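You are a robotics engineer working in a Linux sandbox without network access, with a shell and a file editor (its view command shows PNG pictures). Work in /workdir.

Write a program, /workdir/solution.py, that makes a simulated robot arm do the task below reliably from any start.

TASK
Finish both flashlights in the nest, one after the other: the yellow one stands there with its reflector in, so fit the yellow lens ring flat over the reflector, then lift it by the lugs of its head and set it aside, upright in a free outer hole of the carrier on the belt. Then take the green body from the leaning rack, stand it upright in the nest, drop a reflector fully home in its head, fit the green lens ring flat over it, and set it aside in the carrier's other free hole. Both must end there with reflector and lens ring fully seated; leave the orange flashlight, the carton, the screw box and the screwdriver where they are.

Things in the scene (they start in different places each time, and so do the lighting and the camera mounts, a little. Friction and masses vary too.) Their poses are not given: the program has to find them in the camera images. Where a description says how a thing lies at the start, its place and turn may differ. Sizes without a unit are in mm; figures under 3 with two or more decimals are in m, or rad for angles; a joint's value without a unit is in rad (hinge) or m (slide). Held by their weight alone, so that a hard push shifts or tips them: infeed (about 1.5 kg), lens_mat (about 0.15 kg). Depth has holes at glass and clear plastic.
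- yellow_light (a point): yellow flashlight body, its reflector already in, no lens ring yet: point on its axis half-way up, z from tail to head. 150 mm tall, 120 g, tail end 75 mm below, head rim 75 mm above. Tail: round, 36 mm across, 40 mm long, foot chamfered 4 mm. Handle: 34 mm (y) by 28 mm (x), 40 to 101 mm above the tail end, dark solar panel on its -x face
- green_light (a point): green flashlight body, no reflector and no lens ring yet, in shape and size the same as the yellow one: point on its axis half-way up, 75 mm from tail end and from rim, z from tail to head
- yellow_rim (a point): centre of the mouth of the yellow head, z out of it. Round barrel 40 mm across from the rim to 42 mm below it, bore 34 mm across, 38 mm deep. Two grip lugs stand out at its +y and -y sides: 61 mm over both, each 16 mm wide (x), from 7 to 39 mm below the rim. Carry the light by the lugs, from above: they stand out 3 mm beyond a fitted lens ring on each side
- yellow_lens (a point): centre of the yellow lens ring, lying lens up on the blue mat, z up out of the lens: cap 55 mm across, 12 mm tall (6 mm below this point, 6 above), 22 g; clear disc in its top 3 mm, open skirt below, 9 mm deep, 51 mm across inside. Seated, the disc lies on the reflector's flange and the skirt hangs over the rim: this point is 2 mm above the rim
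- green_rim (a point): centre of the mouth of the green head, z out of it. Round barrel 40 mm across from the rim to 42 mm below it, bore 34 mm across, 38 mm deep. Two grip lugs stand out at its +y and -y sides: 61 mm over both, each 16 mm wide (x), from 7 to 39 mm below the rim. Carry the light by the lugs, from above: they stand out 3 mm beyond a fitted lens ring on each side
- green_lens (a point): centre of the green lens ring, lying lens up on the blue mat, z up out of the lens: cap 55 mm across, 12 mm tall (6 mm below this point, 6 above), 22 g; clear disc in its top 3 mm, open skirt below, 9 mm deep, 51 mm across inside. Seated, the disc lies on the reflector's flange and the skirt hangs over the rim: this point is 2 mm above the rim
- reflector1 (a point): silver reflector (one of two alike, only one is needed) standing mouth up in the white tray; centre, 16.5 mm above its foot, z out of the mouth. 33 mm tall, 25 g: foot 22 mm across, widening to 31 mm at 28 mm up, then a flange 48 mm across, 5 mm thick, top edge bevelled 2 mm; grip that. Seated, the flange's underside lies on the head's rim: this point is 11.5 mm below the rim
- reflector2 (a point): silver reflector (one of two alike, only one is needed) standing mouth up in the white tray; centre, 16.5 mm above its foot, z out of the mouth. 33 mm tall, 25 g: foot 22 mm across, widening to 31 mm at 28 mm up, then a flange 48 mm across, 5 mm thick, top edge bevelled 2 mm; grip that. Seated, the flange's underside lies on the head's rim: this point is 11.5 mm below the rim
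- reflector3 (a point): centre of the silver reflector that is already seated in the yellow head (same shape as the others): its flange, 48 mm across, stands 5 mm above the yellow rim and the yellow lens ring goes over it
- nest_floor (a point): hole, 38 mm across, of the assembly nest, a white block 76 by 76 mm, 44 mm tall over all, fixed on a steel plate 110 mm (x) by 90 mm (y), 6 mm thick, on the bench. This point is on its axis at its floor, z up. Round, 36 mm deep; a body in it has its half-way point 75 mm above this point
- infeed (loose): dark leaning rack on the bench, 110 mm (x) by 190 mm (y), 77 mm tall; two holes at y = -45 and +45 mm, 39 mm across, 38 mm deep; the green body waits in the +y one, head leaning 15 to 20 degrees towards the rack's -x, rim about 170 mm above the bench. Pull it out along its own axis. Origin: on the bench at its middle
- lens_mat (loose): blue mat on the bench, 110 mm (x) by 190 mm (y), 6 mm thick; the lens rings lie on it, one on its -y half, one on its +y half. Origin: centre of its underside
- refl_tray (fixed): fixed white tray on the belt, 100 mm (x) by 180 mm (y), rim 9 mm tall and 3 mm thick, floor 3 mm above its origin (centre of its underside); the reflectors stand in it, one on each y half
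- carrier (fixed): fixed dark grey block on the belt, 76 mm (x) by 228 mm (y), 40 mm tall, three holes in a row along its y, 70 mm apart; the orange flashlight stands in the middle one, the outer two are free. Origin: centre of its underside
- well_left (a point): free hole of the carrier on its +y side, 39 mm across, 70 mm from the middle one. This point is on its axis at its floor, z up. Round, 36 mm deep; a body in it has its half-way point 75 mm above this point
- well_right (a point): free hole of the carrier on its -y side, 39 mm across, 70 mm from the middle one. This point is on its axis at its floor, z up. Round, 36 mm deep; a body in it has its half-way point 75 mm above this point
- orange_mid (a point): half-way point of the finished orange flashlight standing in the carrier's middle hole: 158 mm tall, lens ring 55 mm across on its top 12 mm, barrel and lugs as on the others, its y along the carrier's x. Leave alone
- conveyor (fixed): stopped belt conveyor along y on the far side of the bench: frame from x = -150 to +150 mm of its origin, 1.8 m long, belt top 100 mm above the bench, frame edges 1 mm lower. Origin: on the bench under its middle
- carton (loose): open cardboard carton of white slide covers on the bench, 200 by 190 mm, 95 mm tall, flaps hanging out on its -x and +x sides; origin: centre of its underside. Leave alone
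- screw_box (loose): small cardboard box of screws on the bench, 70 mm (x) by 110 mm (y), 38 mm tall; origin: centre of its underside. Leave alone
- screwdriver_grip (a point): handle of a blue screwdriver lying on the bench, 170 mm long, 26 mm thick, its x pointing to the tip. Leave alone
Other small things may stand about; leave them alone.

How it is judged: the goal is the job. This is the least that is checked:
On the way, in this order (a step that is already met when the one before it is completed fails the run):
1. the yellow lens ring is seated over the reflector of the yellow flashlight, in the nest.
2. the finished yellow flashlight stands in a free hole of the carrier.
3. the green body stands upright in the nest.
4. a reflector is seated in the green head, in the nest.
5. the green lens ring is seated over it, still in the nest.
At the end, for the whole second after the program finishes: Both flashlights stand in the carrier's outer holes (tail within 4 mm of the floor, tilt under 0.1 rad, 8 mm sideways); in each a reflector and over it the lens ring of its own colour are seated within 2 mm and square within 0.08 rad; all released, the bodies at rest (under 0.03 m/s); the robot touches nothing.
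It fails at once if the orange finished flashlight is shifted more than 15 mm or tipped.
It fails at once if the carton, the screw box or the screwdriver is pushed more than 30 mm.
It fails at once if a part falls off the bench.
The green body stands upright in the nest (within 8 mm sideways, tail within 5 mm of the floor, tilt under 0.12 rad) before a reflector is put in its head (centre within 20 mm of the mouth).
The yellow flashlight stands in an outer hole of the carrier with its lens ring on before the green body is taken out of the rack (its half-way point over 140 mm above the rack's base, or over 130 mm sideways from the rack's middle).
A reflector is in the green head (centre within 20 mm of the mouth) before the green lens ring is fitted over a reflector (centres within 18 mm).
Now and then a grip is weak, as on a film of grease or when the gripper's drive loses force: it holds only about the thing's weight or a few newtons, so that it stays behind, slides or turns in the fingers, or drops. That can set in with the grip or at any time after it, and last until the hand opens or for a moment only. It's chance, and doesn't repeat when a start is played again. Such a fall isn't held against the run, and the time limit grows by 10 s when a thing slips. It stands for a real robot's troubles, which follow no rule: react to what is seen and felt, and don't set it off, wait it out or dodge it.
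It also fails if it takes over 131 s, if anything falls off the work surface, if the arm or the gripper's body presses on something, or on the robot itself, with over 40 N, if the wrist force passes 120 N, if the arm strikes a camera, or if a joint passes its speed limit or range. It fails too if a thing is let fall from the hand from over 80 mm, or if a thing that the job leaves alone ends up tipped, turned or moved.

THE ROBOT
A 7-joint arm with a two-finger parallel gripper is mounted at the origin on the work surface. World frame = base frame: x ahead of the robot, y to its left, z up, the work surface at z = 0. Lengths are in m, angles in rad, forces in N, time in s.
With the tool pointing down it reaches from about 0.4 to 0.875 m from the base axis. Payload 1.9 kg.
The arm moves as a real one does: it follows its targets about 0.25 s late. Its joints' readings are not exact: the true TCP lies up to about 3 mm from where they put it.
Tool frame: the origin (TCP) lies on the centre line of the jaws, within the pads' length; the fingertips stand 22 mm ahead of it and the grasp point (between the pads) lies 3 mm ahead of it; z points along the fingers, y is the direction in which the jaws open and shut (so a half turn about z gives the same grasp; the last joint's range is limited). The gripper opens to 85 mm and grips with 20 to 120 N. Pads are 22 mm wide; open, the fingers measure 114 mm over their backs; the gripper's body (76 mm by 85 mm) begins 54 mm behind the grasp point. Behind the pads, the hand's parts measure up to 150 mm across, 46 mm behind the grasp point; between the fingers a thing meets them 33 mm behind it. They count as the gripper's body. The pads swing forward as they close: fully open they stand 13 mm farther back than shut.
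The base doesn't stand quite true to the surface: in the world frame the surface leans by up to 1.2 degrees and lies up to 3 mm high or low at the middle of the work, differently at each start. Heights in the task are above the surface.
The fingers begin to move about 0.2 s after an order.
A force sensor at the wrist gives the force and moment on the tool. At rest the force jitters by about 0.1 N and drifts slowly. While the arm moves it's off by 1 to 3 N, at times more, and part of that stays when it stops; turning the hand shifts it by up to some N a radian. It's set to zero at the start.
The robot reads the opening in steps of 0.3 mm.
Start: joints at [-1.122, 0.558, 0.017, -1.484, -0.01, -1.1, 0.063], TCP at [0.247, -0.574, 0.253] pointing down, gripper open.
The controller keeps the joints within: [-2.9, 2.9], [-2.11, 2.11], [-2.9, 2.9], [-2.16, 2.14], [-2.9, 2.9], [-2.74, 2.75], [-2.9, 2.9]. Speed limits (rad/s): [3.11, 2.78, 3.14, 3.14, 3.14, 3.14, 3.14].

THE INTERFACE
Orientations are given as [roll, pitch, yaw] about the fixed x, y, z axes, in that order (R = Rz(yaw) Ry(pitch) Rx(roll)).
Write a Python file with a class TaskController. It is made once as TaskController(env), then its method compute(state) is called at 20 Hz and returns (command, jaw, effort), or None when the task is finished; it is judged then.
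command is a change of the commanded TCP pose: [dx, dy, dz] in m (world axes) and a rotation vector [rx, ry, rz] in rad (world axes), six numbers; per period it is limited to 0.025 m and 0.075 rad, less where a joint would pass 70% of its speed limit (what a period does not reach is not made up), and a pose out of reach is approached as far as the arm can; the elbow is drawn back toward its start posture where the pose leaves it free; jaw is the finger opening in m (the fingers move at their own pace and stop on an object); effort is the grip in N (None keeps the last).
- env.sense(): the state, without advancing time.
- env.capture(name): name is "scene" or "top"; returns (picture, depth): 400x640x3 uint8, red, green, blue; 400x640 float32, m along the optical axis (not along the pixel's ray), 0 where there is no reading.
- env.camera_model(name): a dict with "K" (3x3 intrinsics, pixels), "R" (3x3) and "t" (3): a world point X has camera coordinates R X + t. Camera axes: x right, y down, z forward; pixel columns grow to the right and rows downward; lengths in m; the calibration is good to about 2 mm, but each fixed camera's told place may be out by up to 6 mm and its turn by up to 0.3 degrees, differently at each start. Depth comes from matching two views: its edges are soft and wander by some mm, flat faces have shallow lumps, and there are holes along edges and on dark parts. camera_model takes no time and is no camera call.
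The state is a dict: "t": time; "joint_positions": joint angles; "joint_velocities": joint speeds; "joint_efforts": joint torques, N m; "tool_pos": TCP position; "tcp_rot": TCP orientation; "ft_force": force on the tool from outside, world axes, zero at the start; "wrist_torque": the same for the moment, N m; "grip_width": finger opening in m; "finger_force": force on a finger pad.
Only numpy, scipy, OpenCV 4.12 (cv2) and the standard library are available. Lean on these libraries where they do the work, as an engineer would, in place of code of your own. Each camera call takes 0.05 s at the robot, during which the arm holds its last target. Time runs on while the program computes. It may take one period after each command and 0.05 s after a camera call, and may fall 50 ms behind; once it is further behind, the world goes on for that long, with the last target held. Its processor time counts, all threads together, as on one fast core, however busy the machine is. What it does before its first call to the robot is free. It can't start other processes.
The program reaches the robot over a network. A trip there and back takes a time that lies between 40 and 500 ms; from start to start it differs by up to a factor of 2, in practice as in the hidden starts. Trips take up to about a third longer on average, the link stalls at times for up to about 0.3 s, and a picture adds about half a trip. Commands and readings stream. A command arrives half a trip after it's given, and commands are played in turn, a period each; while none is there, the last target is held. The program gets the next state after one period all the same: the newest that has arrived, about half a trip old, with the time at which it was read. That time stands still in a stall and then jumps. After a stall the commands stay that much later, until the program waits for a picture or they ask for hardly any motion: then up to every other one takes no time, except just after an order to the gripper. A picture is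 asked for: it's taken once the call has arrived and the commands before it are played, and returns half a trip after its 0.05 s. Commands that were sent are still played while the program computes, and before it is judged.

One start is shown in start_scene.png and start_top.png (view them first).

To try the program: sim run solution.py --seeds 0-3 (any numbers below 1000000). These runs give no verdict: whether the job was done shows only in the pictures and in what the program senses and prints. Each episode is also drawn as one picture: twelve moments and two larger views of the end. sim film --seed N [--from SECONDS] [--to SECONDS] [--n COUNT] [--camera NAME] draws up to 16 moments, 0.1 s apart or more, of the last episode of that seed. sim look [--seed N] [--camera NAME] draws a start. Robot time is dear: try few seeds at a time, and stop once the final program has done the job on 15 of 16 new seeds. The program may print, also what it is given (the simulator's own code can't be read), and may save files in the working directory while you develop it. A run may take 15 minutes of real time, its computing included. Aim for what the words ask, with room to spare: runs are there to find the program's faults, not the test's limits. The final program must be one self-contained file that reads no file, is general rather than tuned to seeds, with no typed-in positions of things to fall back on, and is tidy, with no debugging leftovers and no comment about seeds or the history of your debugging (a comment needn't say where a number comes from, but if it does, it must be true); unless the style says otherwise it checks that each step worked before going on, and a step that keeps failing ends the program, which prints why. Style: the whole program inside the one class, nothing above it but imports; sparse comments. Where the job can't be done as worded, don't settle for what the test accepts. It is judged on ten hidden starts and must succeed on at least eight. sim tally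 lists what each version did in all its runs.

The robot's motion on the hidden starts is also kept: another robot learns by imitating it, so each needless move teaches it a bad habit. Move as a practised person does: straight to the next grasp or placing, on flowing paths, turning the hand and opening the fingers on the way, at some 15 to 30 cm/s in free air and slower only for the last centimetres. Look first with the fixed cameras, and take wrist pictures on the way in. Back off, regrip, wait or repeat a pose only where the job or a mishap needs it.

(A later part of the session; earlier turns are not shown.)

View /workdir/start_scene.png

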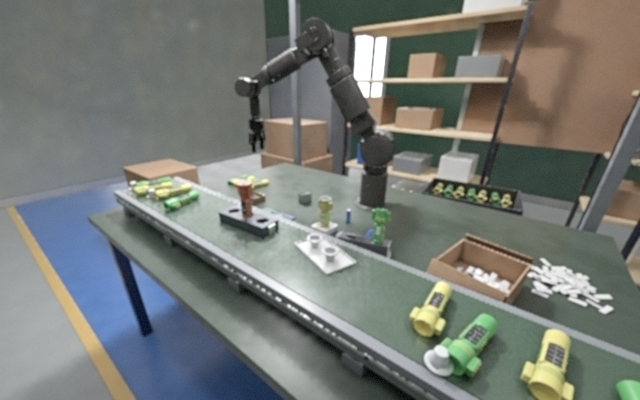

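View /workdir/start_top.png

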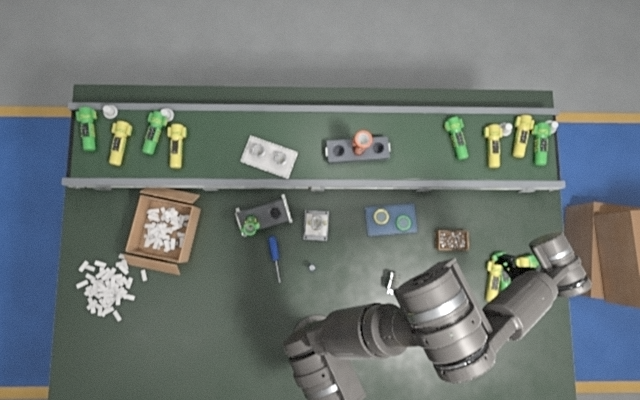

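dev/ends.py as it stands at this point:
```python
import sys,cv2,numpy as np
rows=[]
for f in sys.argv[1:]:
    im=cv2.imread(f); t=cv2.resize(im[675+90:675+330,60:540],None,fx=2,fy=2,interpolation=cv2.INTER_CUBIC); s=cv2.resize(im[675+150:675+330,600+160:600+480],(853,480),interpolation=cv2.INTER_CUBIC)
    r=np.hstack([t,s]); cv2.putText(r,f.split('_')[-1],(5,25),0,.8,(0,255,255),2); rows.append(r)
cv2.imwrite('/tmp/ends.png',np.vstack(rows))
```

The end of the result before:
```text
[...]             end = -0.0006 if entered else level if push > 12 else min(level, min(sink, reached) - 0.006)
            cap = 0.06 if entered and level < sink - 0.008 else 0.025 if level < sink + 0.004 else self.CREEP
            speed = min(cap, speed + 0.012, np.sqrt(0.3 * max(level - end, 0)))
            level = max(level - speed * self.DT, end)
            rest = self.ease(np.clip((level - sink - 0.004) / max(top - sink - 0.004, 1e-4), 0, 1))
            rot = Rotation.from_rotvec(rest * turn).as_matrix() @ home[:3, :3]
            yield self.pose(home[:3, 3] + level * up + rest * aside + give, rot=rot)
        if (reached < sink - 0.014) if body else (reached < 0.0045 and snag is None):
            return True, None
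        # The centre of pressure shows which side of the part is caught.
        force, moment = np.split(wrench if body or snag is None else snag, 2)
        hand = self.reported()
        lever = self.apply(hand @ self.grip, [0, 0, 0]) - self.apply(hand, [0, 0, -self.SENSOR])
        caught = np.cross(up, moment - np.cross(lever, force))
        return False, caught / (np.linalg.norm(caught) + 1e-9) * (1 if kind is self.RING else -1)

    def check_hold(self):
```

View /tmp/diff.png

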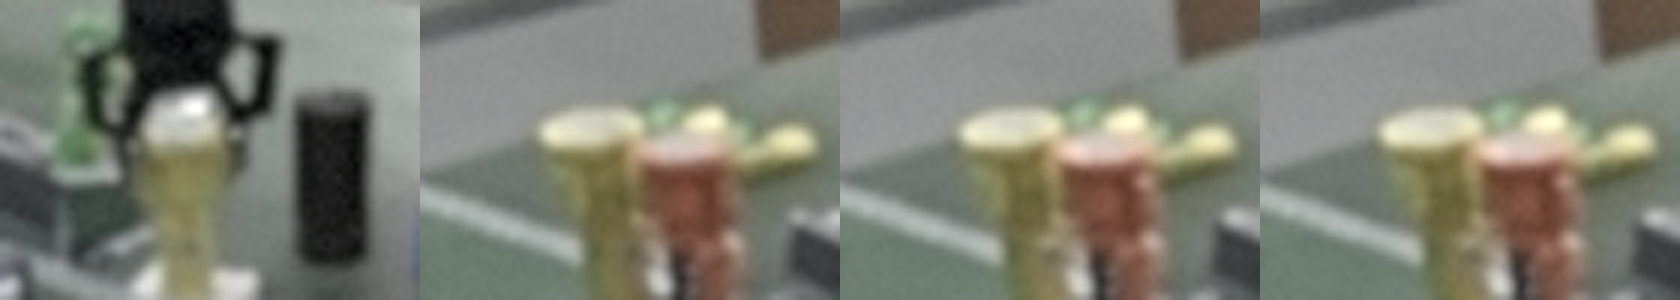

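```bash
cd /workdir && OMP_NUM_THREADS=1 python3 dev/fake.py 2>&1 | grep -c Both; sim run solution.py --seeds 40-44 2>&1 | tee /tmp/fin_40.txt | grep -v -E "printed|drawn"; sim tally | tail -1; python3 dev/ends.py $(grep -o "/workdir/pics/film.*png" /tmp/fin_40.txt)
```

View /tmp/ends.png

```text
18
seed 40: ran (71.5 s, 1.1 s of it while the program computed)
  peaks (forces smoothed over 0.04 s; joint_speed as a share of its limit): {'wrist_N': 32.5, 'joint_speed': 0.39}
    The green met an edge: trying beside it.
    The grip on the reflector 2 feels weak: gripping again.
    The grip on the green feels weak: gripping again.
    Both flashlights stand finished in the carrier.
seed 41: ran (64.04 s, 1.12 s of it while the program computed)
  peaks (forces smoothed over 0.04 s; joint_speed as a share of its limit): {'wrist_N': 22.45, 'joint_speed': 0.54}
    The grip on the green ring feels weak: gripping again.
    Both flashlights stand finished in the carrier.
seed 42: ran (65.66 s, 1.23 s of it while the program computed)
  peaks (forces smoothed over 0.04 s; joint_speed as a share of its limit): {'wrist_N': 43.1, 'joint_speed': 0.29}
    Both flashlights stand finished in the carrier.
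seed 43: ran (66.22 s, 0.9 s of it while the program computed)
  peaks (forces smoothed over 0.04 s; joint_speed as a share of its limit): {'wrist_N': 25.18, 'joint_speed': 0.56}
    The green body has moved in the fingers.
    Both flashlights stand finished in the carrier.
seed 44: ran (63.58 s, 0.57 s of it while the program computed)
  peaks (forces smoothed over 0.04 s; joint_speed as a share of its limit): {'wrist_N': 33.94, 'joint_speed': 0.4}
    Both flashlights stand finished in the carrier.
5 run
version 15, solution.py as it stands: 5 runs, on seeds 40-44; peak wrist force 43 N, highest fall 0 mm, largest shift of a thing to be left alone 6 mm
```

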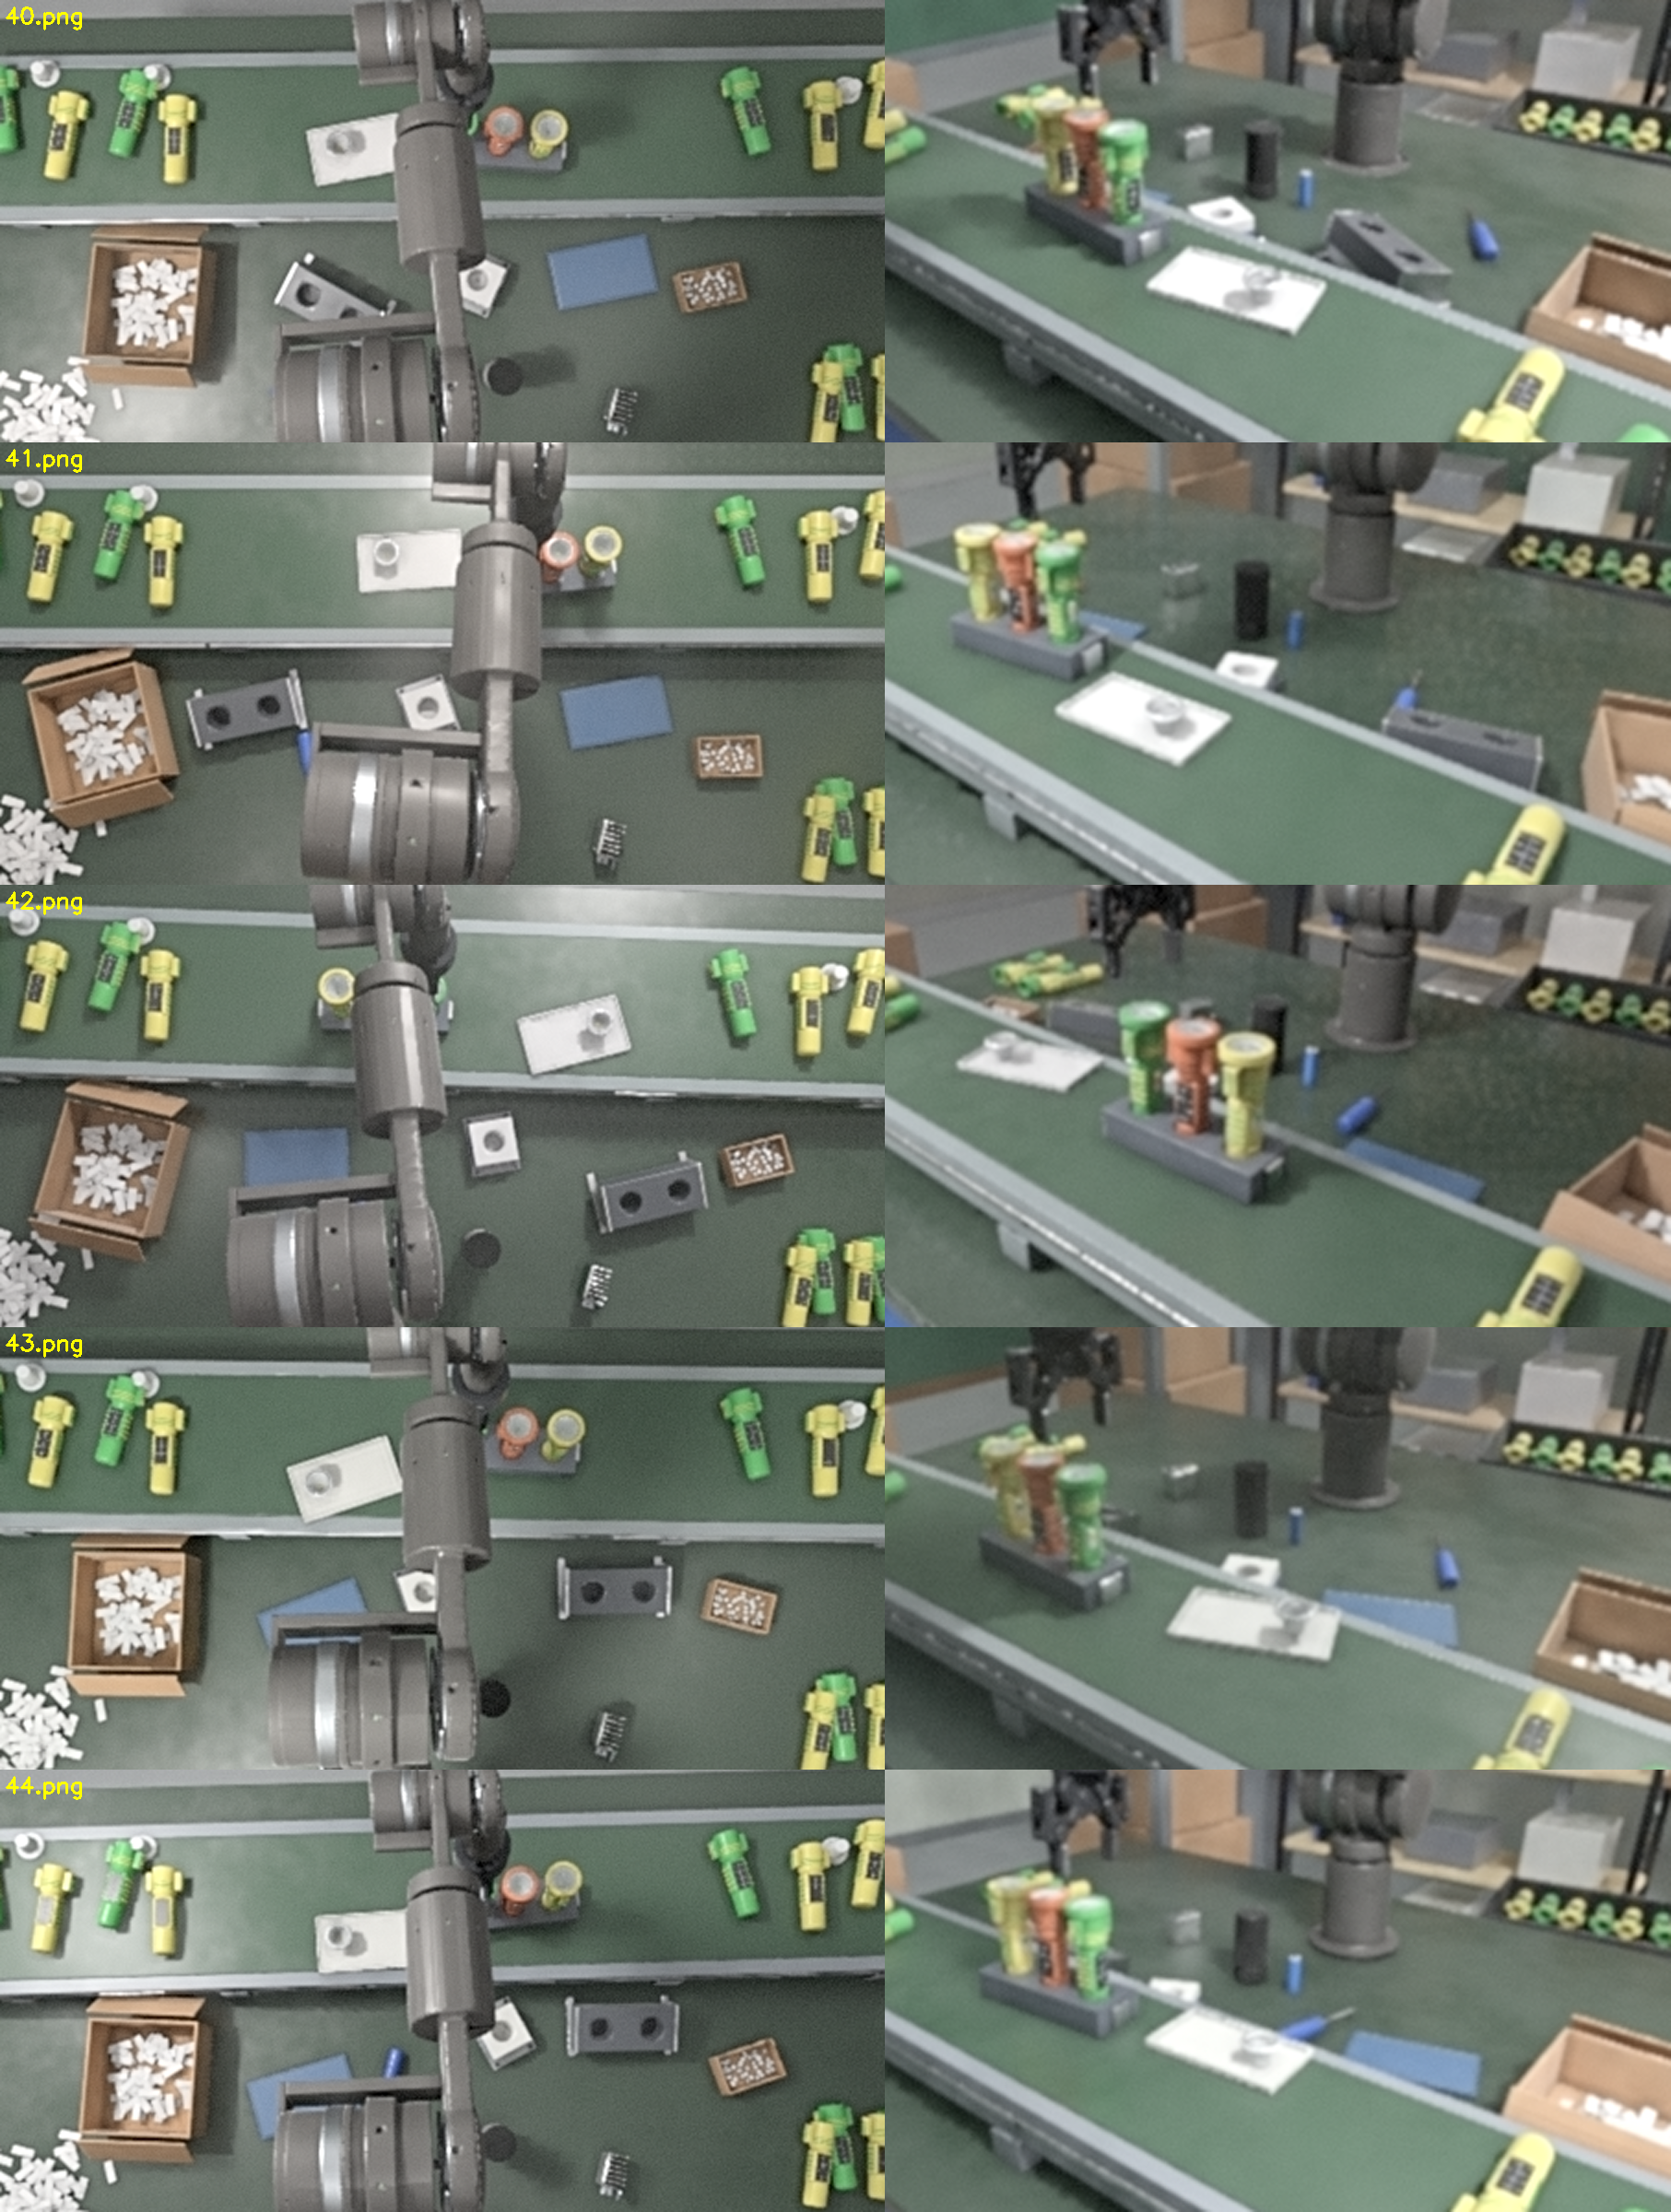

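```bash
cd /workdir && sim run solution.py --seeds 45-50 2>&1 | tee /tmp/fin_45.txt | grep -v -E "printed|drawn"; sim tally | tail -1; python3 dev/ends.py $(grep -o "/workdir/pics/film.*png" /tmp/fin_45.txt)
```

View /tmp/ends.png

```text
seed 45: ran (64.93 s, 0.66 s of it while the program computed)
  peaks (forces smoothed over 0.04 s; joint_speed as a share of its limit): {'wrist_N': 37.69, 'joint_speed': 0.49}
    The grip on the green feels weak: gripping again.
    Both flashlights stand finished in the carrier.
seed 46: ran (61.47 s, 0.84 s of it while the program computed)
  peaks (forces smoothed over 0.04 s; joint_speed as a share of its limit): {'wrist_N': 29.75, 'joint_speed': 0.37}
    The green body has moved in the fingers.
    Both flashlights stand finished in the carrier.
seed 47: ran (63.54 s, 0.91 s of it while the program computed)
  peaks (forces smoothed over 0.04 s; joint_speed as a share of its limit): {'wrist_N': 27.84, 'joint_speed': 0.43}
    Both flashlights stand finished in the carrier.
seed 48: ran (70.88 s, 0.9 s of it while the program computed)
  peaks (forces smoothed over 0.04 s; joint_speed as a share of its limit): {'wrist_N': 32.92, 'joint_speed': 0.53}
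    The grip on the yellow ring feels weak: gripping again.
    Both flashlights stand finished in the carrier.
seed 49: ran (66.8 s, 0.46 s of it while the program computed)
  peaks (forces smoothed over 0.04 s; joint_speed as a share of its limit): {'wrist_N': 22.89, 'joint_speed': 0.45}
    Both flashlights stand finished in the carrier.
seed 50: ran (62.8 s, 0.72 s of it while the program computed)
  peaks (forces smoothed over 0.04 s; joint_speed as a share of its limit): {'wrist_N': 24.71, 'joint_speed': 0.4}
    Both flashlights stand finished in the carrier.
6 run
version 15, solution.py as it stands: 11 runs, on seeds 40-50; peak wrist force 43 N, highest fall 0 mm, largest shift of a thing to be left alone 6 mm
```

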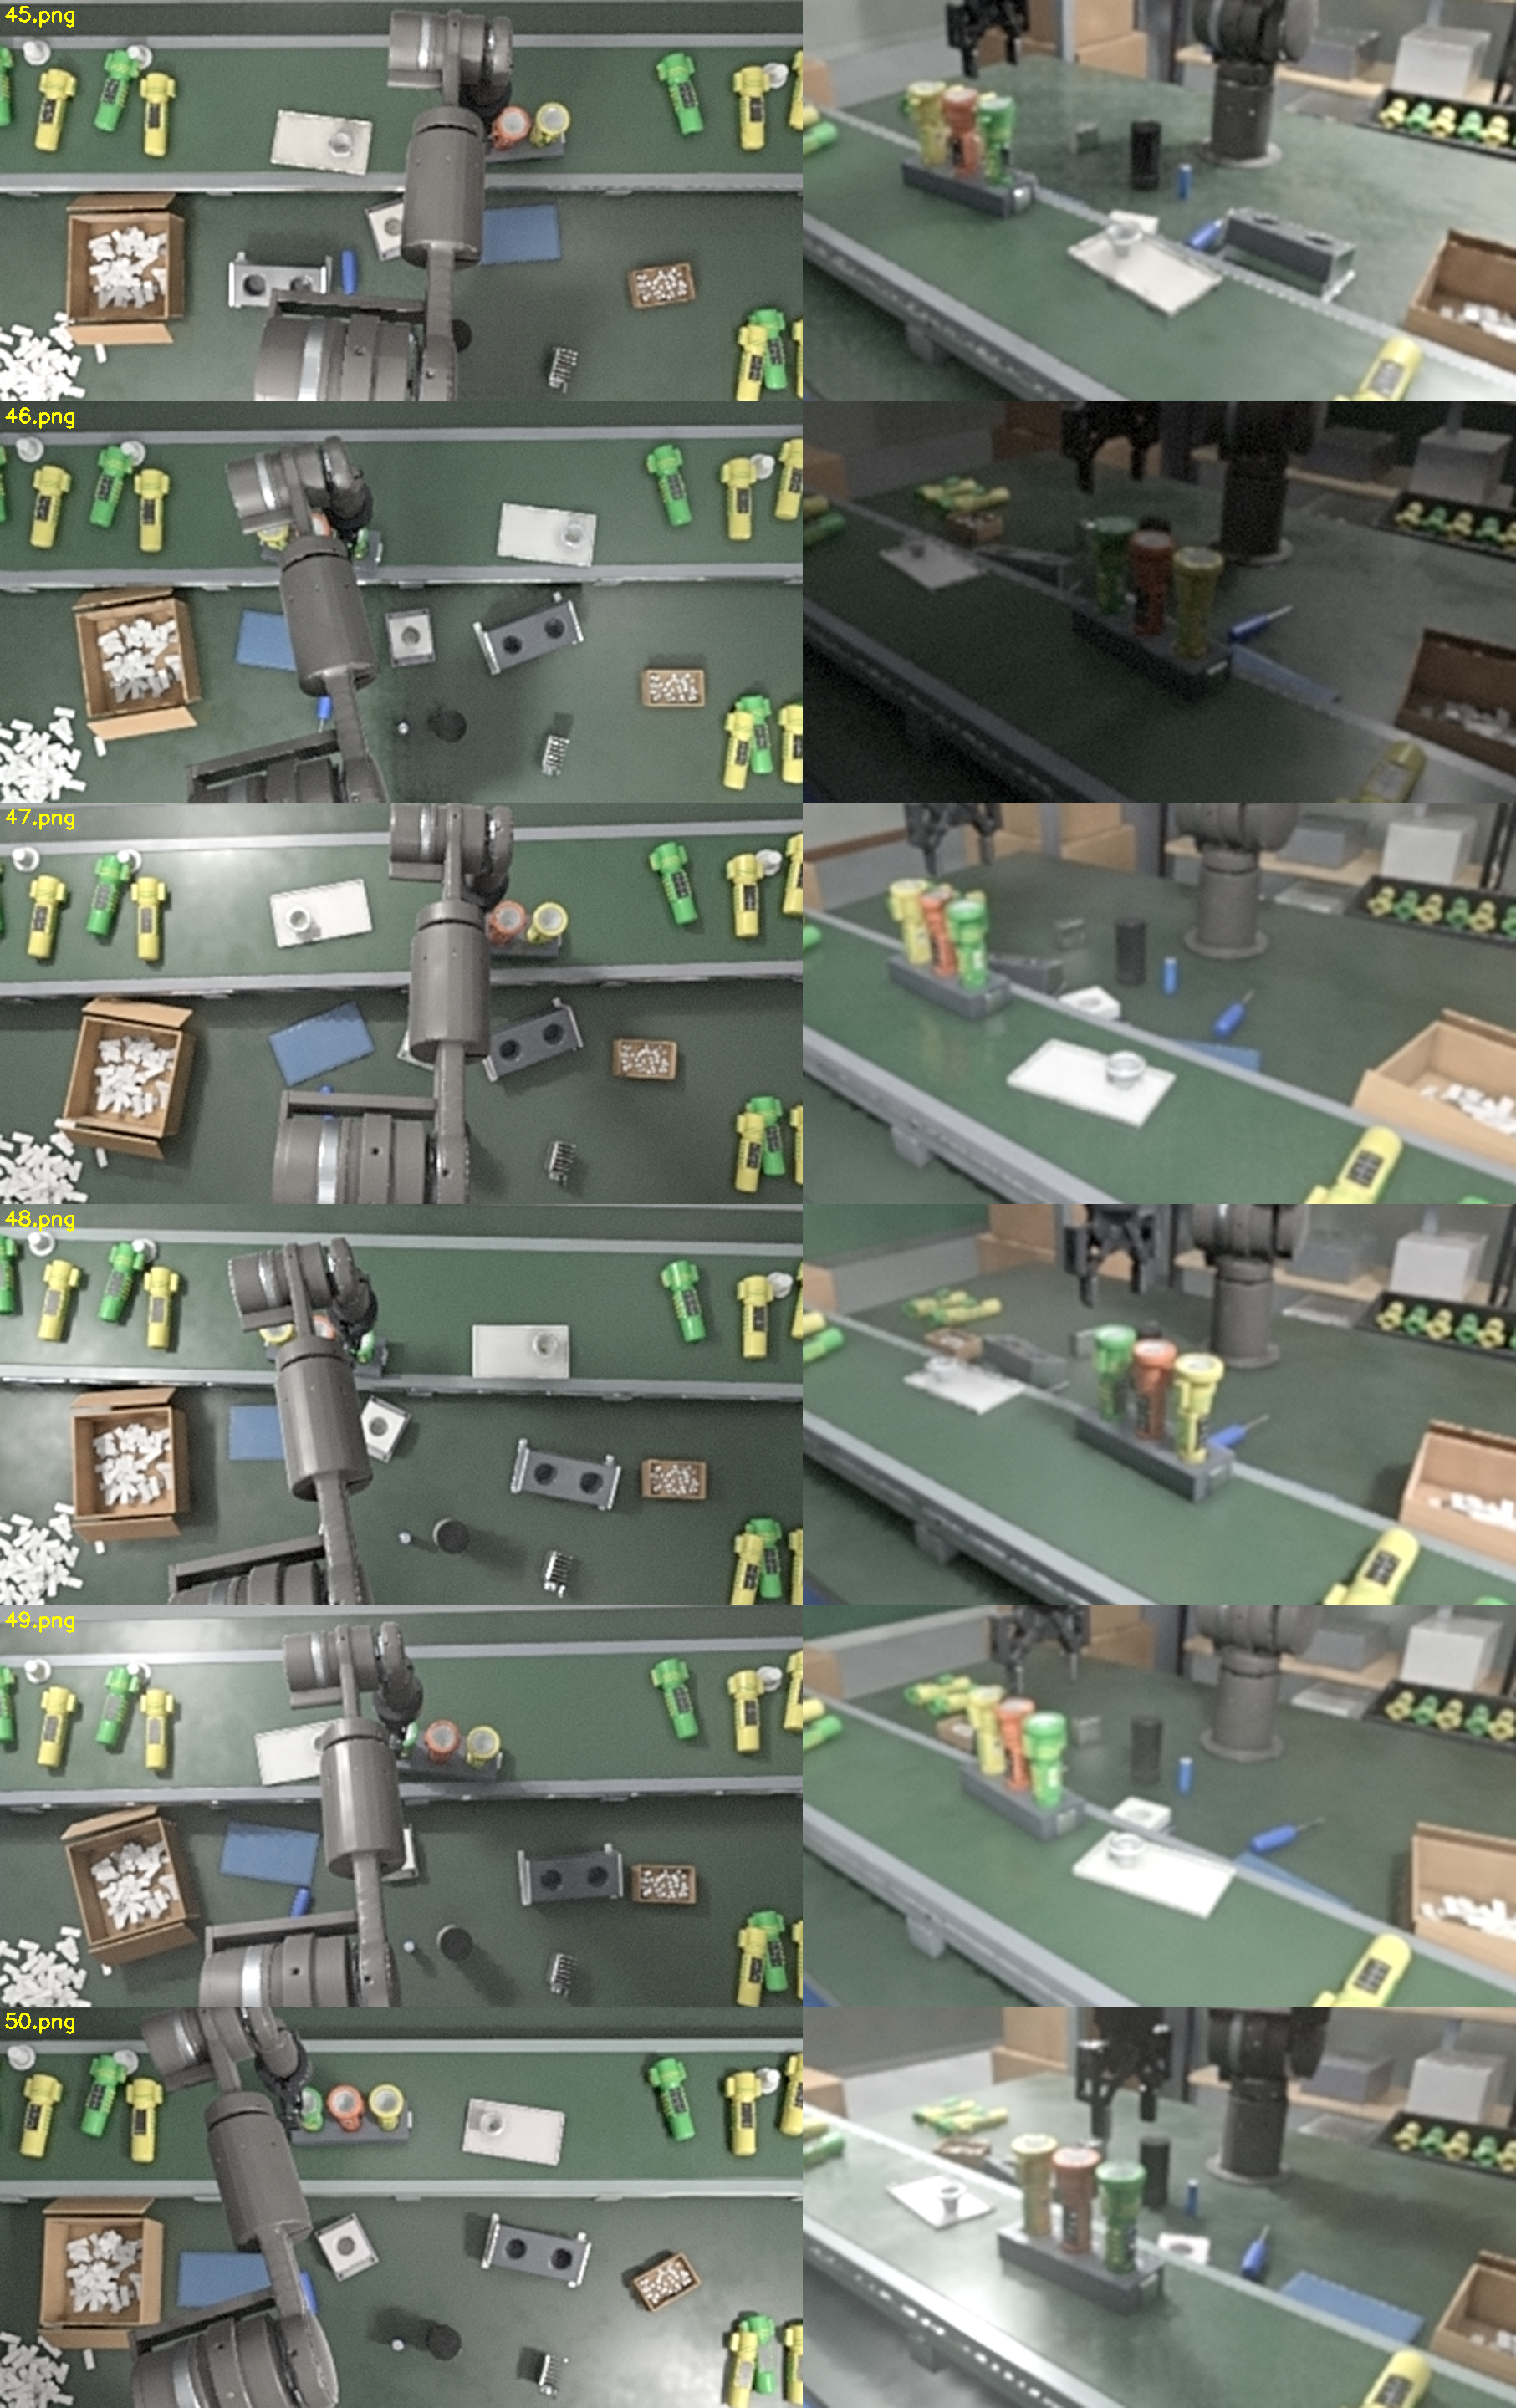

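```bash
cd /workdir && sim run solution.py --seeds 51-55 2>&1 | tee /tmp/fin_51.txt | grep -v -E "printed|drawn"; sim tally | tail -7; python3 dev/ends.py $(grep -o "/workdir/pics/film.*png" /tmp/fin_51.txt); echo; grep -n -i -E "note|seed|debug|open\(|pickle|spare" solution.py; head -14 solution.py; grep -n "#" solution.py | grep -v -- "-----"; wc -l solution.py
```

View /tmp/ends.png

```text
seed 51: ran (60.83 s, 0.96 s of it while the program computed)
  peaks (forces smoothed over 0.04 s; joint_speed as a share of its limit): {'wrist_N': 28.61, 'joint_speed': 0.45}
    Both flashlights stand finished in the carrier.
seed 52: ran (62.65 s, 1.06 s of it while the program computed)
  peaks (forces smoothed over 0.04 s; joint_speed as a share of its limit): {'wrist_N': 26.11, 'joint_speed': 0.41}
    The grip on the yellow ring feels weak: gripping again.
    Both flashlights stand finished in the carrier.
seed 53: ran (61.99 s, 0.97 s of it while the program computed)
  peaks (forces smoothed over 0.04 s; joint_speed as a share of its limit): {'wrist_N': 35.73, 'joint_speed': 0.43}
    Both flashlights stand finished in the carrier.
seed 54: ran (62.4 s, 0.86 s of it while the program computed)
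  peaks (forces smoothed over 0.04 s; joint_speed as a share of its limit): {'wrist_N': 41.04, 'joint_speed': 0.49}
    Both flashlights stand finished in the carrier.
seed 55: ran (63.46 s, 0.55 s of it while the program computed)
  peaks (forces smoothed over 0.04 s; joint_speed as a share of its limit): {'wrist_N': 28.77, 'joint_speed': 0.41}
    Both flashlights stand finished in the carrier.
5 run
version 9, solution.py: 4 runs, on seeds 20-23; peak wrist force 38 N, highest fall 2 mm, largest shift of a thing to be left alone 2 mm
version 10, dev/rec.py: 1 runs, on seeds 23; peak wrist force 18 N, highest fall 0 mm, largest shift of a thing to be left alone 0 mm
version 11, solution.py: 17 runs, on seeds 23-39; peak wrist force 112 N, highest fall 1 mm, largest shift of a thing to be left alone 6 mm
version 12, dev/rec.py: 3 runs, on seeds 34-35,38; peak wrist force 41 N, highest fall 4 mm, largest shift of a thing to be left alone 5 mm
version 13, dev/rec.py: 1 runs, on seeds 35; peak wrist force 102 N, highest fall 0 mm, largest shift of a thing to be left alone 5 mm
version 14, dev/rec.py: 1 runs, on seeds 35; peak wrist force 62 N, highest fall 0 mm, largest shift of a thing to be left alone 6 mm
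version 15, solution.py as it stands: 16 runs, on seeds 40-55; peak wrist force 43 N, highest fall 0 mm, largest shift of a thing to be left alone 6 mm

import itertools
from collections import Counter
from types import SimpleNamespace as NS

import cv2
import numpy as np
from scipy import ndimage
from scipy.interpolate import BSpline
from scipy.spatial import ConvexHull
from scipy.spatial.transform import Rotation


class TaskController:
    """Poses are 4x4 matrices in the bench frame (z = 0 on the bench) unless they are the robot's own.
27:    SENSOR = 0.15  # the wrist sensor's distance behind the TCP
31:    DEPTH_OFFSET = (-0.125, -0.375)  # where depth is sampled within a colour pixel
32:    # width: the opening read on the part. tcp: height of the grip over the part's foot. sink: depth of its seat.
33:    # pull, entry: lengths of the straight way out and in. On a body the jaws stop short of the lens ring.
42:        self.where = {}  # poses of the bodies and of the loose parts
43:        self.station = {}  # 'rack', 'nest', or the number of a carrier hole
44:        self.inspected, self.sides = {}, {-1}  # what the last inspection saw; the sides the arm stood on meanwhile
48:        self.strained = False  # a joint has run so fast that the controller may have cut commands short
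103:        # Where the arm cannot line up with a leaning body, the hand takes the lugs at an angle.
248:        # The jaws centre the part, and their closing swing pushes it a little way down.
256:            # Joint friction draws the rising hand towards the base, which would drag the body in its hole.
268:                yield self.shifted(self.cmd, 0.0006 * self.UP)  # takes up the pads' forward swing
289:        # A body's tail is far from the grip and is looked at; small parts only until the hand has been seen here.
355:            # The arm is stiff and answers late: until the tail is in the hole, the target leads it only a little.
366:        # The centre of pressure shows which side of the part is caught.
505:            # What blocked earlier arcs is tried first, which rules most arcs out cheaply.
698:        # The bench is known to lie within a few mm of the robot's z = 0 at the middle of the work.
1087 solution.py
```

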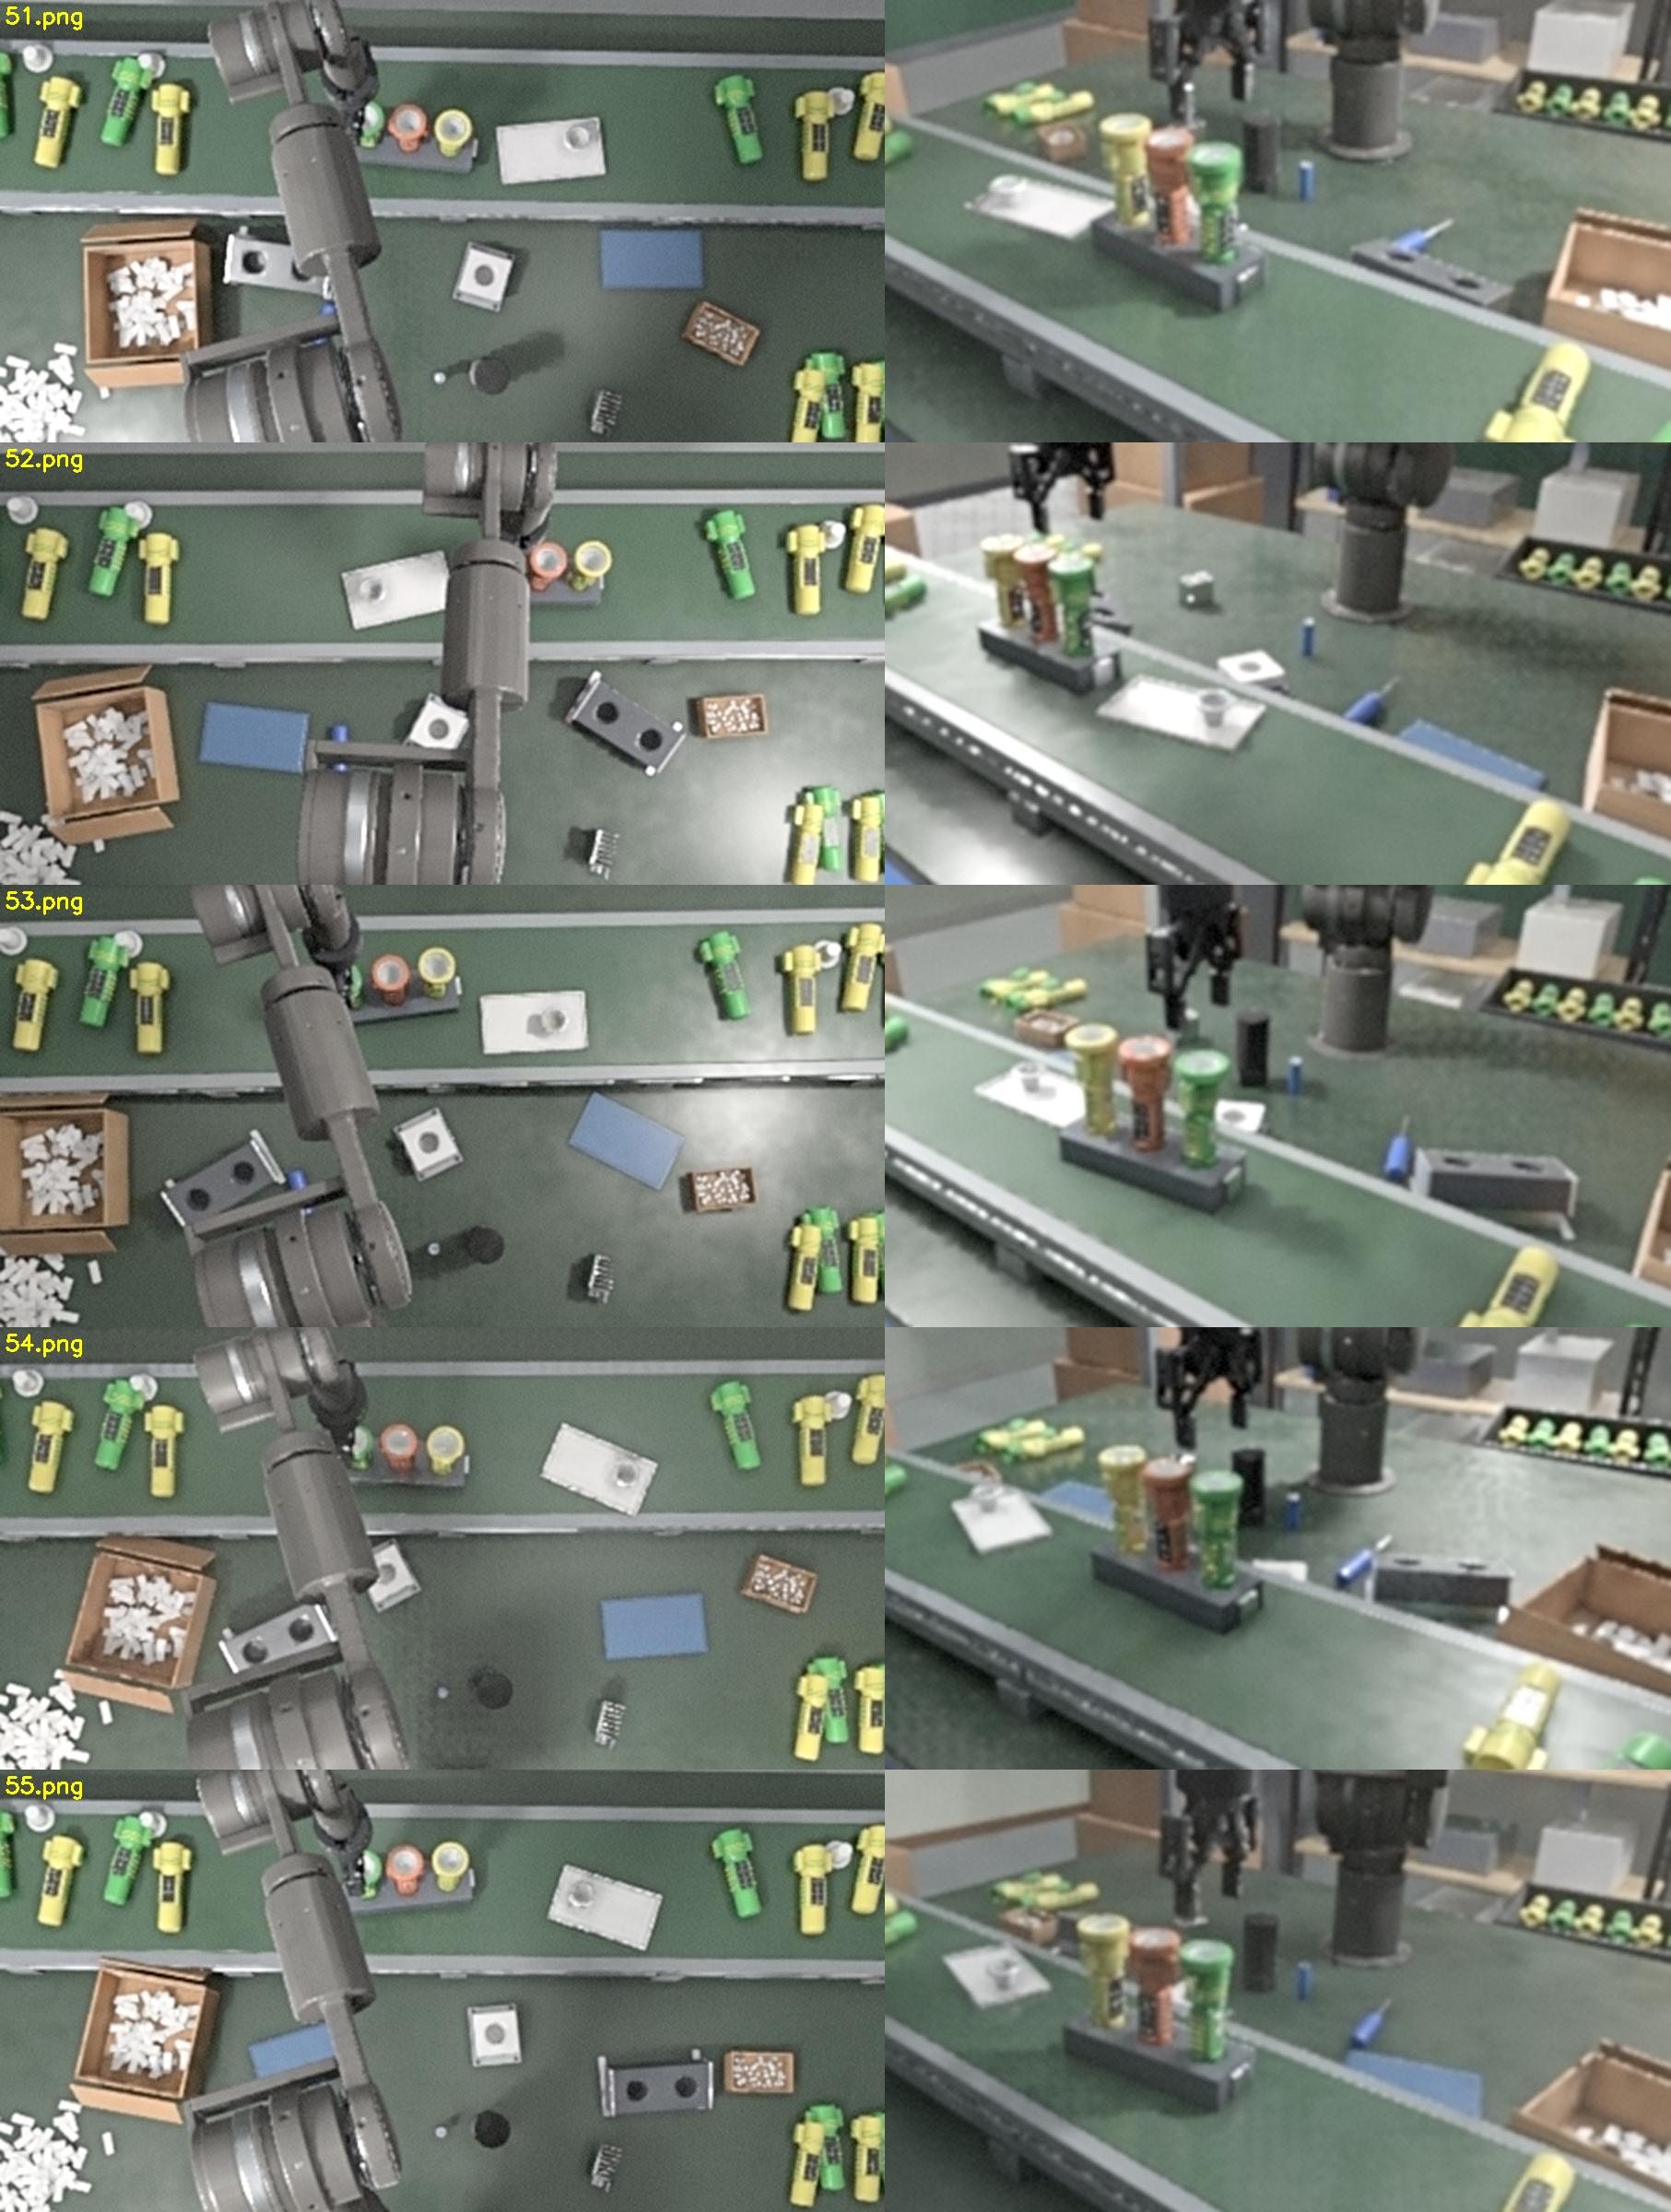

